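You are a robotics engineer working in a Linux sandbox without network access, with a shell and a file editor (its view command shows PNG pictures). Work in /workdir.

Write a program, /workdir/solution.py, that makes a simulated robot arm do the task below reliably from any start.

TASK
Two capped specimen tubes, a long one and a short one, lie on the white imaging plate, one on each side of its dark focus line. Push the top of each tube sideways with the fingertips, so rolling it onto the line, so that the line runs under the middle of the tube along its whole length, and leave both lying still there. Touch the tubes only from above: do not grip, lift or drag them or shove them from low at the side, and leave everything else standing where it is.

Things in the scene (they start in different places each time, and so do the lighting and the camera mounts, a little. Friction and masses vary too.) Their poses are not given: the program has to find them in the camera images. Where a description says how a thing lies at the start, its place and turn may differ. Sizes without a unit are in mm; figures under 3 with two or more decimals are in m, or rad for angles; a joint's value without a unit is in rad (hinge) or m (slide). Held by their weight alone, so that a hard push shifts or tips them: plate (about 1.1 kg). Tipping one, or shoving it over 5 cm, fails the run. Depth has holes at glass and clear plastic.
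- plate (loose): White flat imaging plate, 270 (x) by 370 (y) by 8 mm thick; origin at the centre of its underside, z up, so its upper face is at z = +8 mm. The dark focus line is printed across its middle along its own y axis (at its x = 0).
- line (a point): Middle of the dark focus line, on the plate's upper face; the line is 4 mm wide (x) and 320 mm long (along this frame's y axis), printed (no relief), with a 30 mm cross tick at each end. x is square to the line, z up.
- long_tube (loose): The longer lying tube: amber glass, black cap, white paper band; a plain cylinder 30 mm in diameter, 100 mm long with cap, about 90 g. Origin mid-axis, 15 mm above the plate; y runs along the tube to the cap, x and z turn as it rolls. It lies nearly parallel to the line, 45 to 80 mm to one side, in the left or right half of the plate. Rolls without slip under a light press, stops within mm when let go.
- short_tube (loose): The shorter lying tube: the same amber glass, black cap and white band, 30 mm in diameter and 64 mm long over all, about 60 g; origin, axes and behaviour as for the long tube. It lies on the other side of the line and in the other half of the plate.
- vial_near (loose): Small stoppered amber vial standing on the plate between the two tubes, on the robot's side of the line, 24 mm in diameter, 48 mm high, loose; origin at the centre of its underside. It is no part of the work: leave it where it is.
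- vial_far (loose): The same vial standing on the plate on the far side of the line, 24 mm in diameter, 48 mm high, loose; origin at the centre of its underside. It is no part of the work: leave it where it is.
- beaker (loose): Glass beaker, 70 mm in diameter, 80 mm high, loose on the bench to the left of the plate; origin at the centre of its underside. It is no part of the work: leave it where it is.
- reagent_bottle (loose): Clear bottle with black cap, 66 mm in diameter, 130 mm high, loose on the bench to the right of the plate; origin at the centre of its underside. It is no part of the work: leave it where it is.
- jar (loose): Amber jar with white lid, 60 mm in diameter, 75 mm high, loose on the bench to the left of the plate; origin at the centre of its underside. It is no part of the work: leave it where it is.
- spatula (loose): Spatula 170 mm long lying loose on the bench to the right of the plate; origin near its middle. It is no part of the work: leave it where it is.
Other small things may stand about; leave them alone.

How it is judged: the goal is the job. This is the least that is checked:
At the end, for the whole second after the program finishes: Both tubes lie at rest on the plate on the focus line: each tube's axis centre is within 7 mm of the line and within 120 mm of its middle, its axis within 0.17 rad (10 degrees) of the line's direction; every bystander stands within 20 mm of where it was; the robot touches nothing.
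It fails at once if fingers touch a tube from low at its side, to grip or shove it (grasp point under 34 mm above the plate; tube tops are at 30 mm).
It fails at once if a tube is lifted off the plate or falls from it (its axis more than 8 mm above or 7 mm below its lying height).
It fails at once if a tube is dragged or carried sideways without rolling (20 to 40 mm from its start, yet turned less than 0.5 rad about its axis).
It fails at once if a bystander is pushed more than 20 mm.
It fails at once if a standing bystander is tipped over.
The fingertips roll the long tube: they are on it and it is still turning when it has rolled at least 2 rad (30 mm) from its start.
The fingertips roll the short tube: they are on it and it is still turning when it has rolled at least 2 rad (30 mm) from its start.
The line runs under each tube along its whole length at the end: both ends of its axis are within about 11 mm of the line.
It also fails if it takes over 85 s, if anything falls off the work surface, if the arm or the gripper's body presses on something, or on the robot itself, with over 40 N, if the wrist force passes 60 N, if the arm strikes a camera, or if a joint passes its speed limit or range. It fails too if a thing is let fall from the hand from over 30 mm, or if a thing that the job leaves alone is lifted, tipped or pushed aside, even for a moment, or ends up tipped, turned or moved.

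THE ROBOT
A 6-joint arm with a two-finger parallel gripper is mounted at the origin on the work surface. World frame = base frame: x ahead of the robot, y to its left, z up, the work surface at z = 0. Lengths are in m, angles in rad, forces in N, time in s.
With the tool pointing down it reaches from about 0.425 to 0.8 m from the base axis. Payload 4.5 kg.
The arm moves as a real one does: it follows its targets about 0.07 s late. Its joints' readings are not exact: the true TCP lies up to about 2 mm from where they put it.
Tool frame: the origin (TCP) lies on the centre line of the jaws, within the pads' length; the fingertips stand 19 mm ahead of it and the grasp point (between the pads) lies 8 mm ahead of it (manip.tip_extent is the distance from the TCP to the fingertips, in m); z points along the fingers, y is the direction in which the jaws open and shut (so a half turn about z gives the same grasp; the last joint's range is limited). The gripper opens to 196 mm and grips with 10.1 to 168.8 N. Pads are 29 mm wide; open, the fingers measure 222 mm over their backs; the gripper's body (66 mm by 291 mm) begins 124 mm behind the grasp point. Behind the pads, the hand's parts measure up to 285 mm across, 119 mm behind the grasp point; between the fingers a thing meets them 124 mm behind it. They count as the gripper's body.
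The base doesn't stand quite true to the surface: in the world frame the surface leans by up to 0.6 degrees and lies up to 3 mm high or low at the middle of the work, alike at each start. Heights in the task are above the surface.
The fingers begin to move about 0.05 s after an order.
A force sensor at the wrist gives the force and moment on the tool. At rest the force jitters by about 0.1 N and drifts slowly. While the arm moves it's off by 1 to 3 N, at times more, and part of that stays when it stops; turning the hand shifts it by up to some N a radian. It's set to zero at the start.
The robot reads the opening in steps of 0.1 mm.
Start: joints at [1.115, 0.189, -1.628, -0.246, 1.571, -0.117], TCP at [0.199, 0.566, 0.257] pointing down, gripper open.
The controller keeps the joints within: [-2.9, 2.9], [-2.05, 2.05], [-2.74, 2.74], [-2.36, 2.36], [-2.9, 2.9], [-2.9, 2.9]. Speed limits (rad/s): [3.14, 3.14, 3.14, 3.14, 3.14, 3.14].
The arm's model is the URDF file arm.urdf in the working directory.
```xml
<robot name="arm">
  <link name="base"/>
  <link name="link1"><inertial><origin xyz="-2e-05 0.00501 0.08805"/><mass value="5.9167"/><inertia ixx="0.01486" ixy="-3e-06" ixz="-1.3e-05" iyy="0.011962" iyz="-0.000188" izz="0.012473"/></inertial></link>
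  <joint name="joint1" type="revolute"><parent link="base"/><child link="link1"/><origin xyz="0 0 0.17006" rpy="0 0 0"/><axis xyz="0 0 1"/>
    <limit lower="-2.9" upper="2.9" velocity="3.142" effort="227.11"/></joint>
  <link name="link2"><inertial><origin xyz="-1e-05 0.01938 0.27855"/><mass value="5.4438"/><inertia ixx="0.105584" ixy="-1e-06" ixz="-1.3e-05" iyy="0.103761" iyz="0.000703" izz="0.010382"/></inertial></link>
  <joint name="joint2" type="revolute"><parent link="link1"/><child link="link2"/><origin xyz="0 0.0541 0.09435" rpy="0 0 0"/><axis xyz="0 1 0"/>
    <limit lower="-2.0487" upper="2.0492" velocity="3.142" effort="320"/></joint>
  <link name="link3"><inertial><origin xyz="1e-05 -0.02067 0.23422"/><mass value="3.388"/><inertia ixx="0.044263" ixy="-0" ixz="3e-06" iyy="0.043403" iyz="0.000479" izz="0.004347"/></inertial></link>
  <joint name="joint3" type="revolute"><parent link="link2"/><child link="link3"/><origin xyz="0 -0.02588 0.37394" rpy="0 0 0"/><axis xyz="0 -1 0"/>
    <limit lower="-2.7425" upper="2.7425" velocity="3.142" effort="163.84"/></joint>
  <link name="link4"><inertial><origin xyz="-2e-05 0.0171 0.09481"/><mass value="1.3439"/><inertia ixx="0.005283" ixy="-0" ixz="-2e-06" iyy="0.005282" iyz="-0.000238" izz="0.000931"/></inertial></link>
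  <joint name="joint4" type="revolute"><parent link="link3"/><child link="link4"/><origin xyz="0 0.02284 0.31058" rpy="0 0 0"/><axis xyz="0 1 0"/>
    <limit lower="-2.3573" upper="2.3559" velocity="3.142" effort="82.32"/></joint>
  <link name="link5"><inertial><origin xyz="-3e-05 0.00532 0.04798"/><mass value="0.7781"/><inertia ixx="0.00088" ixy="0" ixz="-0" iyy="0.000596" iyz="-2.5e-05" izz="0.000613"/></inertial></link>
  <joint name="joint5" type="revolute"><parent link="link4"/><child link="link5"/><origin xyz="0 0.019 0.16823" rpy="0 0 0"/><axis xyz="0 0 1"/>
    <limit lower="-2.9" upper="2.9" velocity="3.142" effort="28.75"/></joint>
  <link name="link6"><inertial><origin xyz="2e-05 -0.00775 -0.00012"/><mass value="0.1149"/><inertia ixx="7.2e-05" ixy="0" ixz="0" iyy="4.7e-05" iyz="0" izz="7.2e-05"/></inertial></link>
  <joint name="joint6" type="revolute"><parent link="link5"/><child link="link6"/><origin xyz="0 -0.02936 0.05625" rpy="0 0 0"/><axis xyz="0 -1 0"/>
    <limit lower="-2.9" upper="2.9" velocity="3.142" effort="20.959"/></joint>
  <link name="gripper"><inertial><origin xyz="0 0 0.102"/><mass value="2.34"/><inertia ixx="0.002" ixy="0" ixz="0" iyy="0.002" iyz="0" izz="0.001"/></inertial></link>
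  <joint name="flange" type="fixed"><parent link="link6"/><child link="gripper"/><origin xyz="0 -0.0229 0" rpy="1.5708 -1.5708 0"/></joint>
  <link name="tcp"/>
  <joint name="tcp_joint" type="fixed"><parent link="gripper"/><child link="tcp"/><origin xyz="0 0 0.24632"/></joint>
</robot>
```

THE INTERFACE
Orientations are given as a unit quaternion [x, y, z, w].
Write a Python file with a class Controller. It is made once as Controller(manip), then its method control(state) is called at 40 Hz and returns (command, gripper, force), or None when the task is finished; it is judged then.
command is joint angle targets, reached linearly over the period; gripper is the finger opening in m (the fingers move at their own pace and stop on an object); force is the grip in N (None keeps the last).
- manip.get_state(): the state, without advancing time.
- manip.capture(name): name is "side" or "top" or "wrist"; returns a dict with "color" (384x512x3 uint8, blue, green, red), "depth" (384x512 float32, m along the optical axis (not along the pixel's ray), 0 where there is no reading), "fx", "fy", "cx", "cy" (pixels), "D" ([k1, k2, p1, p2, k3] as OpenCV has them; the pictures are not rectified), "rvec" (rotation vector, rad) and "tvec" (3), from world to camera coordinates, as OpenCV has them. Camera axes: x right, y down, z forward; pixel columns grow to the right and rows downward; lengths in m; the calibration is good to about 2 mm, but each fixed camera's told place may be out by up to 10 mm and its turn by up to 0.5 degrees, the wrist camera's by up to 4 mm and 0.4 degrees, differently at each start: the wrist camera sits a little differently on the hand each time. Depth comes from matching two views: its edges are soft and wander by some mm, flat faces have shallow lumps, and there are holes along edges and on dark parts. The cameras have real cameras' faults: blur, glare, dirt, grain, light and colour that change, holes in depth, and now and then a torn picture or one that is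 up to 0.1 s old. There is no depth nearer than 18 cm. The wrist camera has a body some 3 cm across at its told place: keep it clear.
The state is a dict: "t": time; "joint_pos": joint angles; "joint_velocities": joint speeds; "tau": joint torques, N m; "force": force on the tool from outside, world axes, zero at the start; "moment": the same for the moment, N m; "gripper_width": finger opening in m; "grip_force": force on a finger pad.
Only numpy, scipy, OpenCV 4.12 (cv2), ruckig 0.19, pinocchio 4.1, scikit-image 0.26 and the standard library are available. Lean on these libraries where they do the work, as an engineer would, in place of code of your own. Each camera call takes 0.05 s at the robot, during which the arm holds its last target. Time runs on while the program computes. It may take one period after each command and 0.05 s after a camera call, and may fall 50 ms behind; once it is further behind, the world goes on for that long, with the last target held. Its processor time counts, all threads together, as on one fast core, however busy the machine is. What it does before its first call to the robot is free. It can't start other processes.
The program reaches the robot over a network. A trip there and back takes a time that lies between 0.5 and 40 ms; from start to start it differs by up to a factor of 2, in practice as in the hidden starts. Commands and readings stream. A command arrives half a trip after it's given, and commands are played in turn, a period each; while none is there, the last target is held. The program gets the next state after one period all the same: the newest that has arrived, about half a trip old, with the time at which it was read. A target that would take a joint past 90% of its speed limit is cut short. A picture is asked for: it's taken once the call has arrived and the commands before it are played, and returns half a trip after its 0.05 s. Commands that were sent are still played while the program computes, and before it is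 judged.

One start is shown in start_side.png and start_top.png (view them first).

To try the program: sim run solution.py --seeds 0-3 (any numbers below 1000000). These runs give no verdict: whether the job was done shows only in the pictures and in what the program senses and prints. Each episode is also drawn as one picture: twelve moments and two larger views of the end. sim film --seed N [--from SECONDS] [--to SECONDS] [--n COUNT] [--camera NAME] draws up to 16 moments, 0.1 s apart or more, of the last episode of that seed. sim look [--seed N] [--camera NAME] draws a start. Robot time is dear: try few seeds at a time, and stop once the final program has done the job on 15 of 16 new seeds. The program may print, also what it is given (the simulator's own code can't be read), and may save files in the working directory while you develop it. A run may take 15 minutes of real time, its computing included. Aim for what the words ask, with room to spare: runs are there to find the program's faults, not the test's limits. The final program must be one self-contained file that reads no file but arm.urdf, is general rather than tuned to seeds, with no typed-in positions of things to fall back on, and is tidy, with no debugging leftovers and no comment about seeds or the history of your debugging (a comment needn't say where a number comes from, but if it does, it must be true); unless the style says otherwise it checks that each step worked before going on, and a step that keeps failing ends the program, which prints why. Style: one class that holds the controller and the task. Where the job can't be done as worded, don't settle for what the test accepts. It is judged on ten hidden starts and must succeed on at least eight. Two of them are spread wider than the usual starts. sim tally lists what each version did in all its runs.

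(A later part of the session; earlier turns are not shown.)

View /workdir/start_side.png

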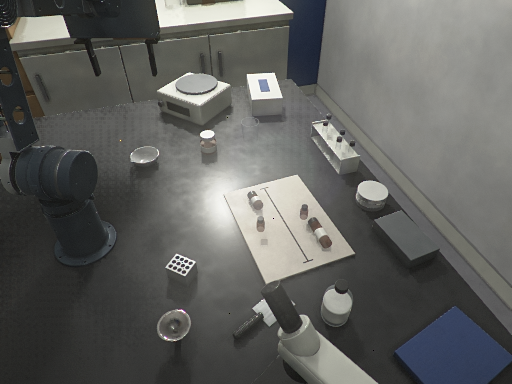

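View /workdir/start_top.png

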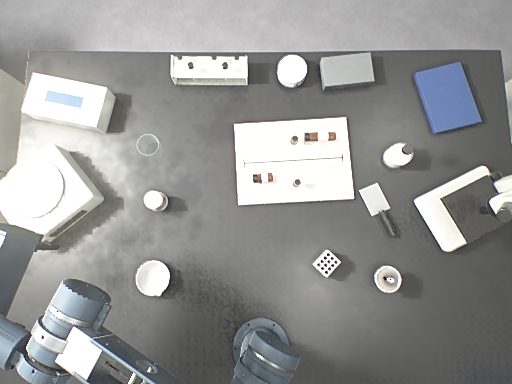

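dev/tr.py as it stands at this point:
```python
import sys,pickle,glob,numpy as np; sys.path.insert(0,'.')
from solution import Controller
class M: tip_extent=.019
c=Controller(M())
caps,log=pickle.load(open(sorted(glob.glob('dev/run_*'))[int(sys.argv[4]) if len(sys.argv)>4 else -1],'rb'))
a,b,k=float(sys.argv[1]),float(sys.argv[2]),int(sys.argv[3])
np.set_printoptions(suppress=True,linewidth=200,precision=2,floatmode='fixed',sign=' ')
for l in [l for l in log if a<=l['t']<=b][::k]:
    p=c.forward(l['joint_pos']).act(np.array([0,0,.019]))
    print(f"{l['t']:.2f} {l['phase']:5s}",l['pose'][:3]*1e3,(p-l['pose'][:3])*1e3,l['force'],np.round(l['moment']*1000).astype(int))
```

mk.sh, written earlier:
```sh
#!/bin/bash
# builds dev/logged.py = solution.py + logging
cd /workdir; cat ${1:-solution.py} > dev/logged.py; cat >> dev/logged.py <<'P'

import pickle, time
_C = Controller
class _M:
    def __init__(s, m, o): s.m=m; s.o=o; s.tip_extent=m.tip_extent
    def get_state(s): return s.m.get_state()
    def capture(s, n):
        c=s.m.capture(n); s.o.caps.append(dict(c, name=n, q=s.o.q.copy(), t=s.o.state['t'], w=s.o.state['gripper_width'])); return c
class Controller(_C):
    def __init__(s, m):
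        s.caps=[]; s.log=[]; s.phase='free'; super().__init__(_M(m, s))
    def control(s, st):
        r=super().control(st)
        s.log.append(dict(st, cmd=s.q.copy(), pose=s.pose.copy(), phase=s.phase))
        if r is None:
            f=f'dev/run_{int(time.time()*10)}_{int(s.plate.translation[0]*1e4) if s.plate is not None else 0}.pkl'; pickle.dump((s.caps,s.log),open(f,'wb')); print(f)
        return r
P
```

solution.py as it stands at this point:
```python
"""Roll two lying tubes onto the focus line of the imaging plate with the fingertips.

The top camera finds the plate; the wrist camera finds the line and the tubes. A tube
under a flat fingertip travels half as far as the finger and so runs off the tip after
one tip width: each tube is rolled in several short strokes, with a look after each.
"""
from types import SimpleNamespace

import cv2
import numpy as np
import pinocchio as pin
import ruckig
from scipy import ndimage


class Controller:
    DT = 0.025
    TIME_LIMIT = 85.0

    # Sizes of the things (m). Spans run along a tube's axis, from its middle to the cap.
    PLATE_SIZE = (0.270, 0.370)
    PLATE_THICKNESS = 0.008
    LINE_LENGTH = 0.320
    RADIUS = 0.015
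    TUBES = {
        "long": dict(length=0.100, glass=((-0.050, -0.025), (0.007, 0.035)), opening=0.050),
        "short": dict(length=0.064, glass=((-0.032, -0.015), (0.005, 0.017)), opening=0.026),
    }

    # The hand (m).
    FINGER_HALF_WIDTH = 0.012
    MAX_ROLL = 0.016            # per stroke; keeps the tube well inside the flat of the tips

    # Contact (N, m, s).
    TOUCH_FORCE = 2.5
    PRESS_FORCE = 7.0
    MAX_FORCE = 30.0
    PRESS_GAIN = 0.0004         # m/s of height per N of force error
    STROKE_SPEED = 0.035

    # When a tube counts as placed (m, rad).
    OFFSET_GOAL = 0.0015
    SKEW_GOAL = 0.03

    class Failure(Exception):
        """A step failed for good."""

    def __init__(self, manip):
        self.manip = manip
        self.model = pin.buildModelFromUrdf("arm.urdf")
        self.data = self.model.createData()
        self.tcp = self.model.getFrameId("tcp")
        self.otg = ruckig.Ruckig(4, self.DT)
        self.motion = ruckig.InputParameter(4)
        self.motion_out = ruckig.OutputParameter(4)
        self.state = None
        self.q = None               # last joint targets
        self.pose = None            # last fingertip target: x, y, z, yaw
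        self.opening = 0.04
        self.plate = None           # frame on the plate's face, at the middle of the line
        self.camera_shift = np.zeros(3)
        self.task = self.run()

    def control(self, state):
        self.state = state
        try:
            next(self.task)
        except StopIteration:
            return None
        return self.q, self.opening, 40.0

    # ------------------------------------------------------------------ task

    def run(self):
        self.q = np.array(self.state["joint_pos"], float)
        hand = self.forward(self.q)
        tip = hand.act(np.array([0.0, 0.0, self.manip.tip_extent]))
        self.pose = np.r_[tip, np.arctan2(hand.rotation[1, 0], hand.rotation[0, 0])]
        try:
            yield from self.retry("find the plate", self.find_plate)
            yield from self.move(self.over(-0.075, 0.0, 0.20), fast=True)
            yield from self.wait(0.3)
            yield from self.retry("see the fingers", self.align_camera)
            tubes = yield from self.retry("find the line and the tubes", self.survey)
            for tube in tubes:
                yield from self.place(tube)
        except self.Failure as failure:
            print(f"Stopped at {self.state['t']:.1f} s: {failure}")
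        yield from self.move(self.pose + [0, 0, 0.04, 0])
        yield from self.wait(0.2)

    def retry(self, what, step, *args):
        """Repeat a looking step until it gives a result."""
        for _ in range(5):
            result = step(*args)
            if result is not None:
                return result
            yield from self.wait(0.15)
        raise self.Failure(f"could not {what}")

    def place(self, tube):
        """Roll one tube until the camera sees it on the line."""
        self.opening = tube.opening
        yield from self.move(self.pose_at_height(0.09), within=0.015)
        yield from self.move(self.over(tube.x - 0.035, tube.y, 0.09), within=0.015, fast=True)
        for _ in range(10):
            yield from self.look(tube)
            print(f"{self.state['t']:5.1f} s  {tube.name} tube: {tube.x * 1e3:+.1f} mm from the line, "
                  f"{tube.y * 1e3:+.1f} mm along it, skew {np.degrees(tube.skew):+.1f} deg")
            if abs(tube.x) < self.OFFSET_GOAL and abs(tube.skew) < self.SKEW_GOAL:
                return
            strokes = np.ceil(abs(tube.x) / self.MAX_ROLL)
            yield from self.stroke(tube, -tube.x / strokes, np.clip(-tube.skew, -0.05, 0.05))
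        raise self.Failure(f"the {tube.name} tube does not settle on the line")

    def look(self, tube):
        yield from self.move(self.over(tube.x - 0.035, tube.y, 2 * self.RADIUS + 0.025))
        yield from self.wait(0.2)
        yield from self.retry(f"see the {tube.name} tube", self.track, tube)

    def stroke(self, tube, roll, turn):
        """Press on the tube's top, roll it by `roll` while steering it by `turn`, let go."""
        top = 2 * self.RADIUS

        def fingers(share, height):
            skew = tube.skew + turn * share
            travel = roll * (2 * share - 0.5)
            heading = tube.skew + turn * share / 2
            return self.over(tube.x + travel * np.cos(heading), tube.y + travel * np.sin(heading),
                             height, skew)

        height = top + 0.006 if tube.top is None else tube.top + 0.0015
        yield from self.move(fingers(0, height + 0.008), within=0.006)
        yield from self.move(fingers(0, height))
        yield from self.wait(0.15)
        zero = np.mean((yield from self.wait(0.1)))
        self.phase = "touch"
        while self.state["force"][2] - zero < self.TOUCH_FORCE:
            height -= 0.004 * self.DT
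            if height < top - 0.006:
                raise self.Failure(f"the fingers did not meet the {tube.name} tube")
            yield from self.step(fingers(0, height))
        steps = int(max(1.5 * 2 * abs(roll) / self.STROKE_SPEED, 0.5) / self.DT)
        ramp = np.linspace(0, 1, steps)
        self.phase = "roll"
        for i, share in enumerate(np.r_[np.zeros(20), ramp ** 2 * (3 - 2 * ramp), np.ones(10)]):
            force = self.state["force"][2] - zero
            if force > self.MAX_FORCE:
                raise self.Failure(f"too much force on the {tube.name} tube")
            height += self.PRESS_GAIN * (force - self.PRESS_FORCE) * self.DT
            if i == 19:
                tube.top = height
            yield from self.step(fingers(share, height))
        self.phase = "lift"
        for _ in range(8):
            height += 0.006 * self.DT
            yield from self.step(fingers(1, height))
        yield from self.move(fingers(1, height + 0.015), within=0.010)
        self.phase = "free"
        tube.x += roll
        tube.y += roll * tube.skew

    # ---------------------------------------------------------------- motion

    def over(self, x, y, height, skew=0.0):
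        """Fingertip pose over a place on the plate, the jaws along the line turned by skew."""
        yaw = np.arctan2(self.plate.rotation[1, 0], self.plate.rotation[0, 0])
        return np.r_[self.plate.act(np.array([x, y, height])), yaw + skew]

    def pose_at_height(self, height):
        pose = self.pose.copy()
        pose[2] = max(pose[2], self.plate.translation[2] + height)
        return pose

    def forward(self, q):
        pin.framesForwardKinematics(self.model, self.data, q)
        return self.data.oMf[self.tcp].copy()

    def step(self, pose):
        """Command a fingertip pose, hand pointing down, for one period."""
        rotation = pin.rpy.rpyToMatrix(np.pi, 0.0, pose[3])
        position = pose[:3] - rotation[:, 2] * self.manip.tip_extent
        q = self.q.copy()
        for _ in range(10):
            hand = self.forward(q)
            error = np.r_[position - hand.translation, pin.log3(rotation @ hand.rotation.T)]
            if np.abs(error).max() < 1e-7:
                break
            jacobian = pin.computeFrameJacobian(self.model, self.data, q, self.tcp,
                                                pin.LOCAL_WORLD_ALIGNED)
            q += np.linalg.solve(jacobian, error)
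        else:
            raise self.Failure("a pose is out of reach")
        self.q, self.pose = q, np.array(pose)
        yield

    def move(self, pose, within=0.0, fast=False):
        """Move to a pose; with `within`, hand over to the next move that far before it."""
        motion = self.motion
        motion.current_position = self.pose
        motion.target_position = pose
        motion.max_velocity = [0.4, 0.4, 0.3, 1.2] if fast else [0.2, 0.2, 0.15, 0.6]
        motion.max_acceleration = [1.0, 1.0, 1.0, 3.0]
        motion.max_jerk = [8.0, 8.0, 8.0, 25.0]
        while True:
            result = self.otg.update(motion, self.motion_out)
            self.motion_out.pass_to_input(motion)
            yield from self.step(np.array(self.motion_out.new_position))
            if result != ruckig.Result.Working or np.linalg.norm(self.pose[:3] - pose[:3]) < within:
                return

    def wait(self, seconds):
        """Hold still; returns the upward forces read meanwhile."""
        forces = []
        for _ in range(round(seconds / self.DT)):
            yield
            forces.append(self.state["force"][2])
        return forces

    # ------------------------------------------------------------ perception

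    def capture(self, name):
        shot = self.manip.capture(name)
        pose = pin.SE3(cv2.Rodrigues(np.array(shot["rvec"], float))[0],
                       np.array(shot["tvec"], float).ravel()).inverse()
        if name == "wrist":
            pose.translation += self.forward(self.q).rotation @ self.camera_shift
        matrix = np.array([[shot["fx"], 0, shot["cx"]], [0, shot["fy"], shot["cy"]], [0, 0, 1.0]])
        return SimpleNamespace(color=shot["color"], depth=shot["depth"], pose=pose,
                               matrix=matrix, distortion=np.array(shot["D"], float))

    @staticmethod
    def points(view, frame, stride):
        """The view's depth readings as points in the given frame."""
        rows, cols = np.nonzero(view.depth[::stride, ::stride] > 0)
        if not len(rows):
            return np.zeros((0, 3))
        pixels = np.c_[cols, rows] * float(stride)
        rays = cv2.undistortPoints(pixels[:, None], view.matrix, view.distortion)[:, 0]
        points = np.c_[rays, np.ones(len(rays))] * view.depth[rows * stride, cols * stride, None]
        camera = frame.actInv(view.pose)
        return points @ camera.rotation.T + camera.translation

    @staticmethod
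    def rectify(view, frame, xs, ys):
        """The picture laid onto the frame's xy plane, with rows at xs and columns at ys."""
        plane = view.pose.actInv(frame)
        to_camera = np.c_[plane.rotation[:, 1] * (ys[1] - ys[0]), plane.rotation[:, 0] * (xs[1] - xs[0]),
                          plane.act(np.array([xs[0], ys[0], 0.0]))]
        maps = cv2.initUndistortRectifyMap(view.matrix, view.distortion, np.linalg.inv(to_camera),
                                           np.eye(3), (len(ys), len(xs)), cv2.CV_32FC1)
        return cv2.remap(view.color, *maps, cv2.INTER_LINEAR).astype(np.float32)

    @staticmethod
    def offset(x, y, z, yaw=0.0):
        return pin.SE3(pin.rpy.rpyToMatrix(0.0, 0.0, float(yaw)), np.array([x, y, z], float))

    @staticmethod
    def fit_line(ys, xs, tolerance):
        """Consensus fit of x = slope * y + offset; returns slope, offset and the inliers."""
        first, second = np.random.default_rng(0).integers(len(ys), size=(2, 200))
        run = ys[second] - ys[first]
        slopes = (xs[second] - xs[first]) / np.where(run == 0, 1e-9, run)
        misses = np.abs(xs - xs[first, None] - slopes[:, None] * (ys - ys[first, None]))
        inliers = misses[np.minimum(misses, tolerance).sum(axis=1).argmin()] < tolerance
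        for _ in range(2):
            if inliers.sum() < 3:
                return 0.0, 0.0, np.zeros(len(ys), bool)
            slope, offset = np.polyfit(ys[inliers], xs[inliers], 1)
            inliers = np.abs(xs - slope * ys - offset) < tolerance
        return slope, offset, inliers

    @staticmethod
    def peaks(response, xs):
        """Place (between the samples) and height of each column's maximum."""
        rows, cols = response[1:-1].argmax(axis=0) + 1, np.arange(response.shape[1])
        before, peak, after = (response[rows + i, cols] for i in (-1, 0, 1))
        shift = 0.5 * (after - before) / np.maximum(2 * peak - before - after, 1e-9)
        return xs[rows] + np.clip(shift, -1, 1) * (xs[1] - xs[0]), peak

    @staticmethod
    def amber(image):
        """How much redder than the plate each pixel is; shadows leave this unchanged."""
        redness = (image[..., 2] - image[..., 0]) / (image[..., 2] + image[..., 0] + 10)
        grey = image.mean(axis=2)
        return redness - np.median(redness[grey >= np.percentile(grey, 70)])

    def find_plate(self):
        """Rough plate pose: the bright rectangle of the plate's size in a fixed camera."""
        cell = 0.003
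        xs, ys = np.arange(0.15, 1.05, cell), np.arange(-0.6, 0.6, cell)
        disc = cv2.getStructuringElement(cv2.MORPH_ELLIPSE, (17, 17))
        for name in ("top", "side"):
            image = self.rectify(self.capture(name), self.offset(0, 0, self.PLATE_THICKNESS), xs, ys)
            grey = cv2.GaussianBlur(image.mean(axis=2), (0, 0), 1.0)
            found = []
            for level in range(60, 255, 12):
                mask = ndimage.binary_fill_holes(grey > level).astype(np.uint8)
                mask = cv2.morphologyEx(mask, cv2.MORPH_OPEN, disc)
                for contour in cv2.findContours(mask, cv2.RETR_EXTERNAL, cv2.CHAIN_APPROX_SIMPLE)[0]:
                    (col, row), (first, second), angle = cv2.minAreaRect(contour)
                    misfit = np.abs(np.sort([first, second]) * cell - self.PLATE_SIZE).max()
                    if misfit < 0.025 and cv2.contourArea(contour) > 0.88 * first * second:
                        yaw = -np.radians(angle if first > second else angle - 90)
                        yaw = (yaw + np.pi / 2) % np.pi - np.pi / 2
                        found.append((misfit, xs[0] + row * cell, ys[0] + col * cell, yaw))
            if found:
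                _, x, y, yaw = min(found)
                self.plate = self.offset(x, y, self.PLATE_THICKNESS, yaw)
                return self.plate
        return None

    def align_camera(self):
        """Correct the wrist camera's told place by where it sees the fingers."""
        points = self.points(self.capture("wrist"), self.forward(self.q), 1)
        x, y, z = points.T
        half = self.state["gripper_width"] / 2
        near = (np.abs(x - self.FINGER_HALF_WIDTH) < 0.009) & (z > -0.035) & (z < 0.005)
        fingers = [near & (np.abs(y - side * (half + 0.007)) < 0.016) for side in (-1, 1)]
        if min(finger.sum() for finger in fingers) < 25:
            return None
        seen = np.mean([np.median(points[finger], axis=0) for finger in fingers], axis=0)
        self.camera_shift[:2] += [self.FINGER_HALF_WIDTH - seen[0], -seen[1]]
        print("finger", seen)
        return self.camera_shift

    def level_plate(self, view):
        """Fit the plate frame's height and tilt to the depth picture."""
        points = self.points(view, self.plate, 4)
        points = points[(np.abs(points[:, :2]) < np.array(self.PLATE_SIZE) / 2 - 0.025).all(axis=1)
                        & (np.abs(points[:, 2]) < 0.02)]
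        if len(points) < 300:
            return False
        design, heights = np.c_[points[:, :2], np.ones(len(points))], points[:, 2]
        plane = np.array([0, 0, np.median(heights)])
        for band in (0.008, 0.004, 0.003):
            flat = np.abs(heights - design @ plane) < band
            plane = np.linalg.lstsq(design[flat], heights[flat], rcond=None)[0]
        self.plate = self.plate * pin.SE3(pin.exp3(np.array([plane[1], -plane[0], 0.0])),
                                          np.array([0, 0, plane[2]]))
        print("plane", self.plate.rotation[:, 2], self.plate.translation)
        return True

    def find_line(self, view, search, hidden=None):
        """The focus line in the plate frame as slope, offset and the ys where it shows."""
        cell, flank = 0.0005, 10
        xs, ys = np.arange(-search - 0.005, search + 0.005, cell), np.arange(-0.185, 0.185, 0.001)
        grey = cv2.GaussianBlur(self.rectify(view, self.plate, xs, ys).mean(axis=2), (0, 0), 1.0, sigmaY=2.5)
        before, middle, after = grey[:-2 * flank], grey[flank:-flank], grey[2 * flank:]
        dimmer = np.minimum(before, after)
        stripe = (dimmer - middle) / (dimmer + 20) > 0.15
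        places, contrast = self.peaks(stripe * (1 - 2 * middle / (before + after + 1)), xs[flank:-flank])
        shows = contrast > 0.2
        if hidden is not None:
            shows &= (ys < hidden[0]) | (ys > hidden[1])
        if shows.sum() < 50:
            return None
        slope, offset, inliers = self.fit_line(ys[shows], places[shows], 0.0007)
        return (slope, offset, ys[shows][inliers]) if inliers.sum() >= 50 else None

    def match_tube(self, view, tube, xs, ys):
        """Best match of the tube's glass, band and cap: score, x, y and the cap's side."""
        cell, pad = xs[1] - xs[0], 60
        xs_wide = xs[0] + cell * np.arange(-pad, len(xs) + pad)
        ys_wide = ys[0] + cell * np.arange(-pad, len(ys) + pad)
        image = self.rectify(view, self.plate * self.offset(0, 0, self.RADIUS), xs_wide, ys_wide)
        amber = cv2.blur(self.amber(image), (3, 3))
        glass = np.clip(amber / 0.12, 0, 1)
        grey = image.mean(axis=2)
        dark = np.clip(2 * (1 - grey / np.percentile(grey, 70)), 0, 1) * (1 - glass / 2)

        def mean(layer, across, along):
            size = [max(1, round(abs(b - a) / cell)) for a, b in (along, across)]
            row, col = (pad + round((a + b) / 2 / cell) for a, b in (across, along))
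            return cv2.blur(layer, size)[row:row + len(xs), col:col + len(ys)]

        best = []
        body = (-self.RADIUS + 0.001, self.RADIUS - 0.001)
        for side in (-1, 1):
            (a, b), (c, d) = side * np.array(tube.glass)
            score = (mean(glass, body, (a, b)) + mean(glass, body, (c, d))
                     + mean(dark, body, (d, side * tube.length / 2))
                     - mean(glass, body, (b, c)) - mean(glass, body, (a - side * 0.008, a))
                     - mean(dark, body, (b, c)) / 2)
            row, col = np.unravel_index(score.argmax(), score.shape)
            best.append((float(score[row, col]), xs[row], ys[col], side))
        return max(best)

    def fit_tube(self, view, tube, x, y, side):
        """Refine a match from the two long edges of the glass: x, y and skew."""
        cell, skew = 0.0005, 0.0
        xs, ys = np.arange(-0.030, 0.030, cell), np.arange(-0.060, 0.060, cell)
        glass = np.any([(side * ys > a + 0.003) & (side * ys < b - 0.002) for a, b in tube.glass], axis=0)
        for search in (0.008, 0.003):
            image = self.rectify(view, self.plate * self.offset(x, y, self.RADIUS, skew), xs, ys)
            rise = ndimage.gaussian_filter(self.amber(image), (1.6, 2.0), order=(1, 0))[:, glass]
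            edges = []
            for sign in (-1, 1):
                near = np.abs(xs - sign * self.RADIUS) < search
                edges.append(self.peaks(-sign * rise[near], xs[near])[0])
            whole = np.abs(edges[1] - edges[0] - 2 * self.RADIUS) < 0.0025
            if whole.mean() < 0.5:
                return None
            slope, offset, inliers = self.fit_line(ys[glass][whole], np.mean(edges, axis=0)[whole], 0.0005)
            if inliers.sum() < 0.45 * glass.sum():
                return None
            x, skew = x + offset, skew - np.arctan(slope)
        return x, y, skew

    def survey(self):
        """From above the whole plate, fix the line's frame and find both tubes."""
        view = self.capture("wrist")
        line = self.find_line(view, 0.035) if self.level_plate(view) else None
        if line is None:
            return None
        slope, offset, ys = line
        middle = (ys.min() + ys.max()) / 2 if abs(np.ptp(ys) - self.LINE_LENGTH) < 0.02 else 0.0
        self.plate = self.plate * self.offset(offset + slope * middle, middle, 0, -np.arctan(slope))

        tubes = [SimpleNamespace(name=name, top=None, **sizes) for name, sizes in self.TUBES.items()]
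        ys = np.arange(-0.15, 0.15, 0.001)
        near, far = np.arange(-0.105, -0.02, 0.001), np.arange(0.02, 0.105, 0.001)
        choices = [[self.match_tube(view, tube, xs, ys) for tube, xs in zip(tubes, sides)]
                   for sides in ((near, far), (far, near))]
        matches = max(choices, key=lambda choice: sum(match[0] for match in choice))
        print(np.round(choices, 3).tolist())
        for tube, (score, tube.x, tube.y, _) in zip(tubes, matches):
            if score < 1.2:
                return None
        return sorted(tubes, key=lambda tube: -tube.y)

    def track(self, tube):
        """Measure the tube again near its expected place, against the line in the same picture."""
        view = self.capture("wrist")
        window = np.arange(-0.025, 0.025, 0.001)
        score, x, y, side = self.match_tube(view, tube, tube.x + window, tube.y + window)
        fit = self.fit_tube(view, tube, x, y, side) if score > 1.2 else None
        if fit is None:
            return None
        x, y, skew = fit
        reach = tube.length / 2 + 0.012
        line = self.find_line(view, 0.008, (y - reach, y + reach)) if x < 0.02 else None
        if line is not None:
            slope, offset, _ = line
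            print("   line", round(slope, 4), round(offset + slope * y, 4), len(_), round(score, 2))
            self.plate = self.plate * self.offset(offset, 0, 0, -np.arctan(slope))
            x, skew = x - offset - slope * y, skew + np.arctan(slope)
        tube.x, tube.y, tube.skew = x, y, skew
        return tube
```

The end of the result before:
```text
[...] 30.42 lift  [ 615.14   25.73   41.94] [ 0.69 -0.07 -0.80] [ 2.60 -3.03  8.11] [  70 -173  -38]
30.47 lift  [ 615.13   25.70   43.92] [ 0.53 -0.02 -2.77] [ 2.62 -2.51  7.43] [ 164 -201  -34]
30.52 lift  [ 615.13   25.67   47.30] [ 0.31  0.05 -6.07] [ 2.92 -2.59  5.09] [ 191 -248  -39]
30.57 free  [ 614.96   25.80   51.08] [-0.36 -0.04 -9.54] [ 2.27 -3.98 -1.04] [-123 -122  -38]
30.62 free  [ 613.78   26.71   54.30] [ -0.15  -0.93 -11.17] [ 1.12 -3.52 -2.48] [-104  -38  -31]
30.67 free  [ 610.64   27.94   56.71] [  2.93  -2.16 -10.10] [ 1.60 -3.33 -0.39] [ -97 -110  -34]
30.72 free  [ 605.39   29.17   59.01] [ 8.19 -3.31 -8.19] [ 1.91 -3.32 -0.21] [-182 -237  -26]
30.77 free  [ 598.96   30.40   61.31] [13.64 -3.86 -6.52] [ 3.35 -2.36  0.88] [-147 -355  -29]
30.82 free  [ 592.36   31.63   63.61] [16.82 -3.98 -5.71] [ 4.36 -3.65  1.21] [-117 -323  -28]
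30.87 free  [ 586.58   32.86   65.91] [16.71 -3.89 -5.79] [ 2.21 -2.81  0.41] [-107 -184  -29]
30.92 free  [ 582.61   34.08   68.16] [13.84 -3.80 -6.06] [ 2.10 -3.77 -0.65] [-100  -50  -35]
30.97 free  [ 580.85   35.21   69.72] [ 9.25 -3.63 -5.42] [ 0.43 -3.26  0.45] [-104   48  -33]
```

```bash
cd /workdir; python3 - <<'E'
s=open('solution.py').read()
def rep(a,b):
    global s
    assert s.count(a)==1,a
    s=s.replace(a,b)
s=s.replace("ruckig.Ruckig(4,","ruckig.Ruckig(6,").replace("Parameter(4)","Parameter(6)")
rep("x, y, z, yaw\n        self.opening","x, y, z, roll, pitch, yaw\n        self.opening")
rep("np.r_[tip, np.arctan2(hand.rotation[1, 0], hand.rotation[0, 0])]","np.r_[tip, pin.rpy.matrixToRpy(hand.rotation @ self.DOWN)]")
rep("    MAX_ROLL =","    DOWN = np.diag([1.0, -1.0, -1.0])\n    MAX_ROLL =")
rep("self.pose + [0, 0, 0.04, 0]","self.pose + [0, 0, 0.04, 0, 0, 0]")
rep("""        yaw = np.arctan2(self.plate.rotation[1, 0], self.plate.rotation[0, 0])
        return np.r_[self.plate.act(np.array([x, y, height])), yaw + skew]""","""        frame = self.plate * self.offset(x, y, height, skew)
        return np.r_[frame.translation, pin.rpy.matrixToRpy(frame.rotation)]""")
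rep("pin.rpy.rpyToMatrix(np.pi, 0.0, pose[3])","pin.rpy.rpyToMatrix(pose[3:]) @ self.DOWN")
rep("[0.4, 0.4, 0.3, 1.2] if fast else [0.2, 0.2, 0.15, 0.6]","[0.4] * 3 + [1.2] * 3 if fast else [0.2] * 3 + [0.6] * 3")
rep("[1.0, 1.0, 1.0, 3.0]","[1.0] * 3 + [3.0] * 3")
rep("[8.0, 8.0, 8.0, 25.0]","[8.0] * 3 + [25.0] * 3")
rep("""        for _ in range(8):
            height += 0.006 * self.DT
""","""        pressed = height
        while self.state["force"][2] - zero > 1.5 and height < pressed + 0.005:
            height += 0.004 * self.DT
""")
rep("height = top + 0.006 if","height = top + 0.008 if")
rep("tube.top + 0.0015","tube.top + 0.002")
rep("height -= 0.004 * self.DT","height -= 0.005 * self.DT")
rep("top - 0.006","top - 0.009")
rep("PRESS_FORCE = 7.0","PRESS_FORCE = 6.0")
rep("np.zeros(20)","np.zeros(12)"); rep("i == 19","i == 11"); rep("np.ones(10)","np.ones(6)")
rep("""            yield from self.stroke(tube, -tube.x""","""            print("      cmd", round(-tube.x / strokes * 1e3, 1))
            yield from self.stroke(tube, -tube.x""")
rep("range(10):\n            yield from self.look","range(8):\n            yield from self.look")
rep("""            print("   line", round(slope, 4), round(offset + slope * y, 4), len(_), round(score, 2))\n""","")
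rep("np.percentile(grey, 70)), 0, 1)","(np.percentile(grey, 70) + 1)), 0, 1)")
open('solution.py','w').write(s)
E
dev/mk.sh; sim run dev/logged.py --seeds 1
```

```text
seed 1: ran (50.66 s)
  peaks (forces smoothed over 0.04 s; joint_speed as a share of its limit): {'wrist_N': 10.64, 'joint_speed': 0.32}
  printed:
    finger [ 0.01126866 -0.00279299 -0.0183602 ]
    plane [-1.53187780e-04 -1.17213041e-02  9.99931291e-01] [0.5759426  0.0211019  0.01167677]
    [[[1.514, -0.07, 0.149, 1.0], [1.129, 0.068, 0.013, -1.0]], [[2.452, 0.065, -0.107, 1.0], [2.429, -0.068, 0.094, 1.0]]]
      3.9 s  short tube: -69.2 mm from the line, +91.0 mm along it, skew +0.3 deg
          cmd 13.8
      9.9 s  short tube: -55.8 mm from the line, +91.1 mm along it, skew -0.1 deg
          cmd 13.9
     14.3 s  short tube: -42.1 mm from the line, +91.0 mm along it, skew -0.1 deg
          cmd 14.0
     18.9 s  short tube: -28.6 mm from the line, +92.0 mm along it, skew +0.1 deg
          cmd 14.3
     23.3 s  short tube: -14.5 mm from the line, +92.0 mm along it, skew +0.3 deg
          cmd 14.5
     27.9 s  short tube: -1.5 mm from the line, +92.1 mm along it, skew +0.1 deg
     29.7 s  long tube: +63.9 mm from the line, -106.0 mm along it, skew -0.6 deg
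          cmd -16.0
     35.5 s  long tube: +47.7 mm from the line, -104.8 mm along it, skew -0.1 deg
          cmd -15.9
     39.8 s  long tube: +31.7 mm from the line, -104.8 mm along it, skew +0.1 deg
          cmd -15.8
     44.2 s  long tube: +15.6 mm from the line, -103.8 mm along it, skew -0.1 deg
          cmd -15.6
     48.5 s  long tube: -0.1 mm from the line, -103.8 mm along it, skew +0.0 deg
    dev/run_17992176505_5813.pkl
seed 1 drawn, picture: /workdir/pics/film_4_1.png
1 run
```

View /workdir/pics/film_4_1.png

```bash
cd /workdir; python3 dev/tr.py 36.2 39.8 2
```

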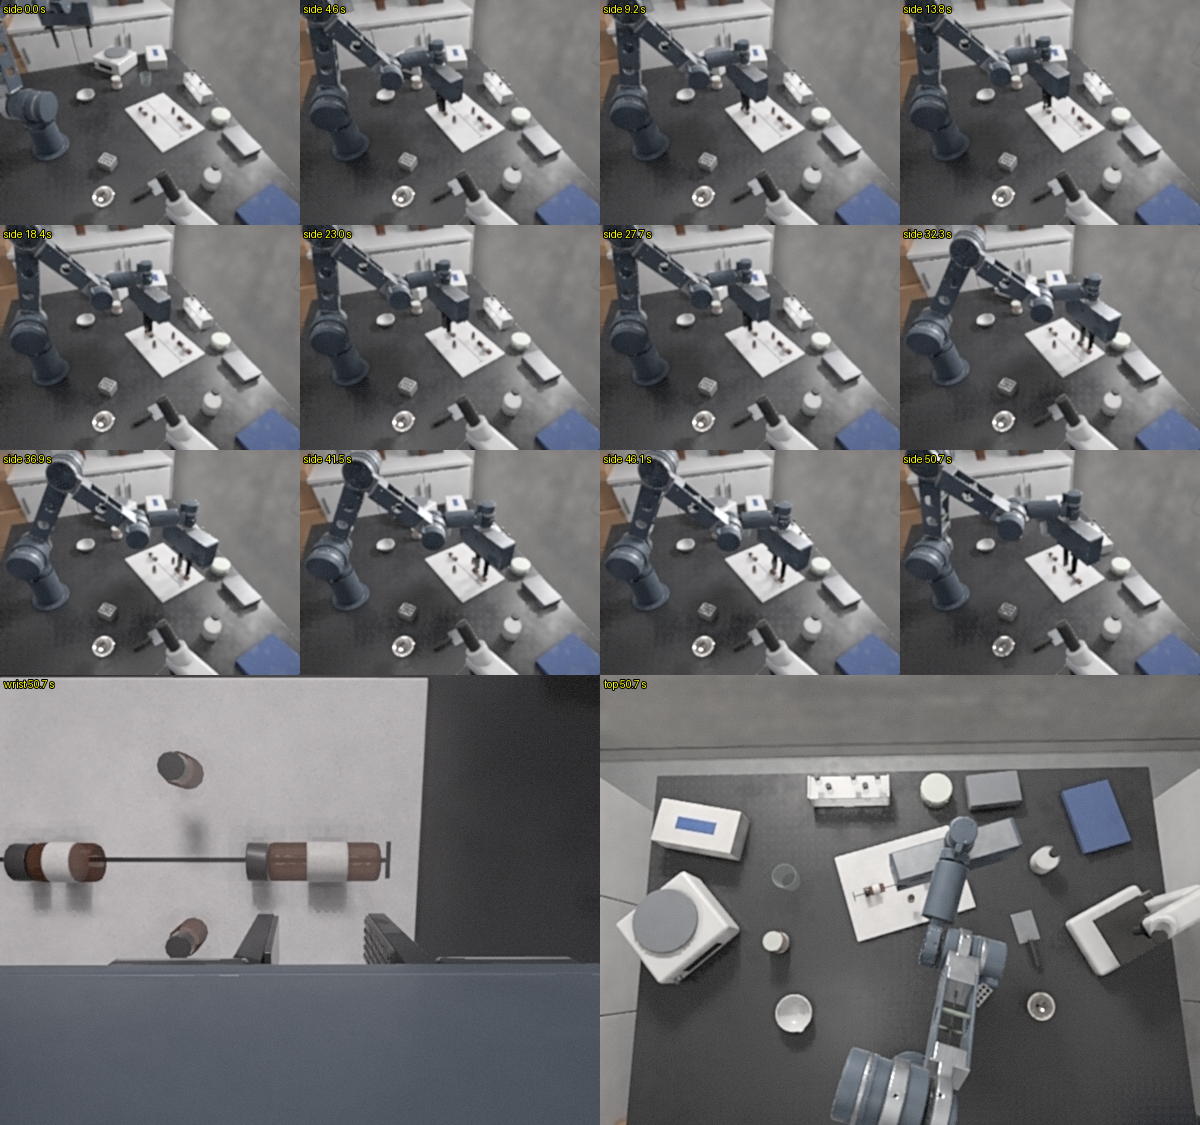

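```text
36.21 free  [663.03 -79.51  41.92] [-0.03 -0.70  2.08] [-1.35 -0.24 -1.58] [-28 -56   2]
36.26 free  [663.03 -79.51  41.92] [-0.08 -0.45  0.53] [-2.04  0.34 -0.63] [-10 -14  -1]
36.31 free  [663.03 -79.51  41.92] [-0.12 -0.28  0.01] [-1.79  0.15 -0.59] [-18  -8   6]
36.36 free  [663.03 -79.51  41.92] [ 0.02 -0.26  0.09] [-1.63 -0.15  0.68] [-24 -28   2]
36.41 free  [663.03 -79.51  41.92] [ 0.09 -0.25  0.13] [-1.64 -0.05  0.34] [-30 -31  -1]
36.46 free  [663.03 -79.51  41.92] [ 0.10 -0.23  0.13] [-1.73 -0.08  0.51] [-19 -20   5]
36.51 touch [663.03 -79.50  41.67] [ 0.10 -0.22  0.38] [-1.78 -0.09  0.28] [-21 -19  -6]
36.56 touch [663.03 -79.50  41.42] [ 0.10 -0.20  0.63] [-1.86  0.19  0.06] [-22 -14   3]
36.61 touch [663.03 -79.50  41.17] [ 0.15 -0.20  0.87] [-2.14 -0.06  0.48] [-25 -17  -1]
36.66 touch [663.03 -79.50  40.92] [ 0.18 -0.19  0.96] [-1.86 -0.29  0.47] [-37 -19   2]
36.71 touch [663.03 -79.49  40.67] [ 0.14 -0.17  0.91] [-1.55 -0.31  0.49] [-26 -21  -3]
36.76 touch [663.03 -79.49  40.42] [ 0.09 -0.15  0.84] [-1.78 -0.27  0.31] [-23 -16  -6]
36.81 touch [663.03 -79.49  40.17] [ 0.05 -0.13  0.78] [-1.98 -0.29 -0.06] [-36 -14  -8]
36.86 touch [663.03 -79.48  39.92] [ 0.22 -0.16  0.95] [-1.83 -0.08  2.26] [ 14   4 -10]
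36.91 roll  [663.03 -79.48  39.86] [ 0.43 -0.18  0.98] [-2.10 -0.02  4.12] [ 60  46 -14]
36.96 roll  [663.03 -79.48  39.84] [ 0.64 -0.13  0.98] [-1.91  0.55  5.73] [117  62 -12]
37.01 roll  [663.03 -79.48  39.83] [ 0.76 -0.10  0.97] [-2.01  0.33  6.28] [142  73 -15]
37.06 roll  [663.03 -79.48  39.83] [ 0.80 -0.09  0.97] [-2.11  0.35  6.21] [137  80 -22]
37.11 roll  [663.03 -79.48  39.83] [ 0.81 -0.09  0.98] [-1.95  0.49  6.21] [132  81 -17]
37.16 roll  [663.03 -79.48  39.83] [ 0.81 -0.08  0.98] [-2.11  0.41  6.31] [135  86  -4]
37.21 roll  [663.00 -79.49  39.82] [ 0.84 -0.08  0.98] [-1.78  0.41  6.01] [144  78  -9]
37.26 roll  [662.74 -79.56  39.82] [ 1.09 -0.01  0.98] [-2.09  0.53  6.04] [141  74 -18]
37.31 roll  [662.26 -79.69  39.82] [ 1.57  0.13  0.98] [-1.67  0.45  6.47] [107  56 -17]
37.36 roll  [661.56 -79.89  39.86] [ 2.24  0.32  0.91] [-1.90  0.23  9.17] [ 51  57 -17]
37.41 roll  [660.67 -80.13  39.95] [ 3.09  0.57  0.78] [-1.13 -0.04 11.69] [-90  -5  -5]
37.46 roll  [659.61 -80.43  40.05] [ 3.77  0.83  0.69] [-0.46 -1.46 11.18] [-476 -123    7]
37.51 roll  [658.39 -80.76  40.13] [ 4.23  1.04  0.61] [-0.34 -1.52 10.94] [-465 -110   -2]
37.56 roll  [657.05 -81.14  40.21] [ 4.56  1.20  0.54] [-1.02 -0.72 10.15] [-470 -113   10]
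37.61 roll  [655.58 -81.54  40.28] [ 4.82  1.33  0.47] [-0.77 -0.74  9.87] [-461 -118    5]
37.66 roll  [654.02 -81.97  40.33] [ 5.04  1.43  0.41] [-0.68 -1.42  9.15] [-454 -118   -5]
37.71 roll  [652.39 -82.42  40.38] [ 5.20  1.51  0.36] [-1.27 -0.92  8.85] [-481 -135    4]
37.76 roll  [650.71 -82.89  40.42] [ 5.32  1.58  0.32] [-0.46 -1.62  8.08] [-485 -132   -2]
37.81 roll  [648.99 -83.36  40.46] [ 5.40  1.62  0.28] [-1.15 -1.06  8.86] [-453 -129    3]
37.86 roll  [647.25 -83.84  40.50] [ 5.45  1.65  0.23] [-0.92 -1.60  8.40] [-488 -145   -7]
37.91 roll  [645.52 -84.32  40.55] [ 5.44  1.67  0.19] [-0.99 -0.75  8.69] [-467 -143    1]
37.96 roll  [643.82 -84.79  40.58] [ 5.38  1.67  0.15] [-1.56 -0.80  8.31] [-463 -158    0]
38.01 roll  [642.15 -85.25  40.60] [ 5.27  1.66  0.14] [-1.45 -1.32  7.29] [-452 -153  -10]
38.06 roll  [640.56 -85.69  40.61] [ 5.12  1.63  0.12] [-1.76 -0.59  6.96] [-430 -151   -5]
38.11 roll  [639.04 -86.11  40.62] [ 4.93  1.59  0.11] [-2.06 -1.26  7.30] [-448 -173  -13]
38.16 roll  [637.64 -86.50  40.65] [ 4.70  1.54  0.08] [-1.71 -0.88  7.35] [-444 -167   -5]
38.21 roll  [636.35 -86.86  40.65] [ 4.42  1.47  0.07] [-0.63 -1.18  6.71] [-454 -171   -9]
38.26 roll  [635.21 -87.17  40.66] [ 4.09  1.38  0.07] [-0.17 -1.11  7.04] [-452 -180   -9]
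38.31 roll  [634.23 -87.44  40.68] [ 3.71  1.28  0.05] [-1.11 -1.80  7.16] [-453 -170  -11]
38.36 roll  [633.44 -87.66  40.70] [ 3.29  1.17  0.02] [-0.54 -1.77  7.97] [-410 -161  -17]
38.41 roll  [632.84 -87.83  40.72] [ 2.82  1.04 -0.00] [-1.05 -1.25  7.27] [-433 -164  -23]
38.46 roll  [632.47 -87.93  40.74] [ 2.29  0.91 -0.02] [-1.30 -0.76  7.02] [-433 -163   -6]
38.51 roll  [632.35 -87.97  40.75] [ 1.71  0.76 -0.03] [-1.10 -1.38  6.83] [-409 -170  -15]
38.56 roll  [632.35 -87.97  40.77] [ 1.22  0.63 -0.05] [-1.03 -0.67  6.83] [-398 -169  -14]
38.61 roll  [632.35 -87.97  40.77] [ 0.96  0.57 -0.05] [-1.21 -1.00  6.73] [-390 -174  -11]
38.66 roll  [632.35 -87.97  40.79] [ 0.88  0.55 -0.06] [-1.23 -0.97  6.98] [-405 -193  -16]
38.71 lift  [632.35 -87.97  40.99] [ 0.87  0.56 -0.26] [-1.08 -0.95  6.66] [-403 -184   -3]
38.76 lift  [632.35 -87.97  41.19] [ 0.87  0.56 -0.45] [-0.99 -1.08  6.78] [-403 -186  -16]
38.81 lift  [632.35 -87.97  41.39] [ 0.84  0.57 -0.63] [-0.95 -0.89  4.72] [-302 -154   -7]
38.86 lift  [632.35 -87.97  41.59] [ 0.75  0.60 -0.80] [-1.18 -0.67  3.33] [-265 -123   -3]
38.91 lift  [632.35 -87.98  41.79] [ 0.50  0.64 -0.98] [-1.27 -0.36  2.84] [-246 -116  -14]
38.96 lift  [632.35 -87.98  41.99] [ 0.21  0.62 -1.13] [-1.12 -0.27  1.89] [-181  -87    0]
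39.01 lift  [632.34 -88.00  42.15] [-0.07  0.61 -1.24] [-1.56  0.00  1.05] [-117  -50   -5]
39.06 lift  [632.34 -88.02  43.32] [-0.31  0.60 -2.33] [-1.63  0.05 -0.17] [-28 -22  -3]
39.11 lift  [632.34 -88.05  46.11] [-0.46  0.56 -4.95] [-1.20  0.25 -0.03] [-23 -34   4]
39.16 free  [632.32 -88.09  49.81] [-0.84  0.60 -8.12] [-1.90  0.35 -0.79] [-43 -21   0]
39.21 free  [631.78 -88.61  53.43] [ -0.81   1.16 -10.08] [-2.53  0.76 -1.63] [-25  26  -1]
39.26 free  [629.74 -89.59  56.04] [ 1.24  2.03 -9.38] [-2.80  0.99 -0.30] [  4 -13   3]
39.31 free  [625.70 -90.58  57.78] [ 5.43  2.55 -6.97] [-2.29  1.04  0.60] [  29 -115    1]
39.36 free  [620.45 -91.57  59.40] [10.07  2.56 -4.68] [-0.65  1.02  0.55] [   1 -201   -5]
39.41 free  [615.00 -92.57  61.03] [13.11  2.37 -3.33] [-0.21  0.43  1.12] [ -51 -270   -6]
39.46 free  [610.34 -93.56  62.66] [12.82  2.40 -3.39] [-0.78  2.38 -0.08] [-30 -97  14]
39.51 free  [607.44 -94.55  64.24] [10.02  2.47 -3.73] [-1.94 -0.24  0.15] [-29  31  -3]
39.56 free  [606.40 -95.34  65.19] [ 5.95  2.29 -3.23] [-3.21 -0.59 -0.06] [-17 120   1]
39.61 free  [606.28 -95.46  65.32] [ 2.42  1.42 -1.77] [-2.44 -0.02  0.43] [-26 208  -1]
39.66 free  [606.28 -95.46  65.32] [ 0.84  0.45 -0.28] [-2.73 -0.65  0.44] [-73 130   3]
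39.71 free  [606.28 -95.46  65.32] [ 0.51 -0.07  0.50] [-2.30 -0.38  0.71] [-73  30   3]
39.76 free  [606.28 -95.46  65.32] [ 0.42 -0.18  0.57] [-1.72  0.03  0.34] [-44 -22   5]
```

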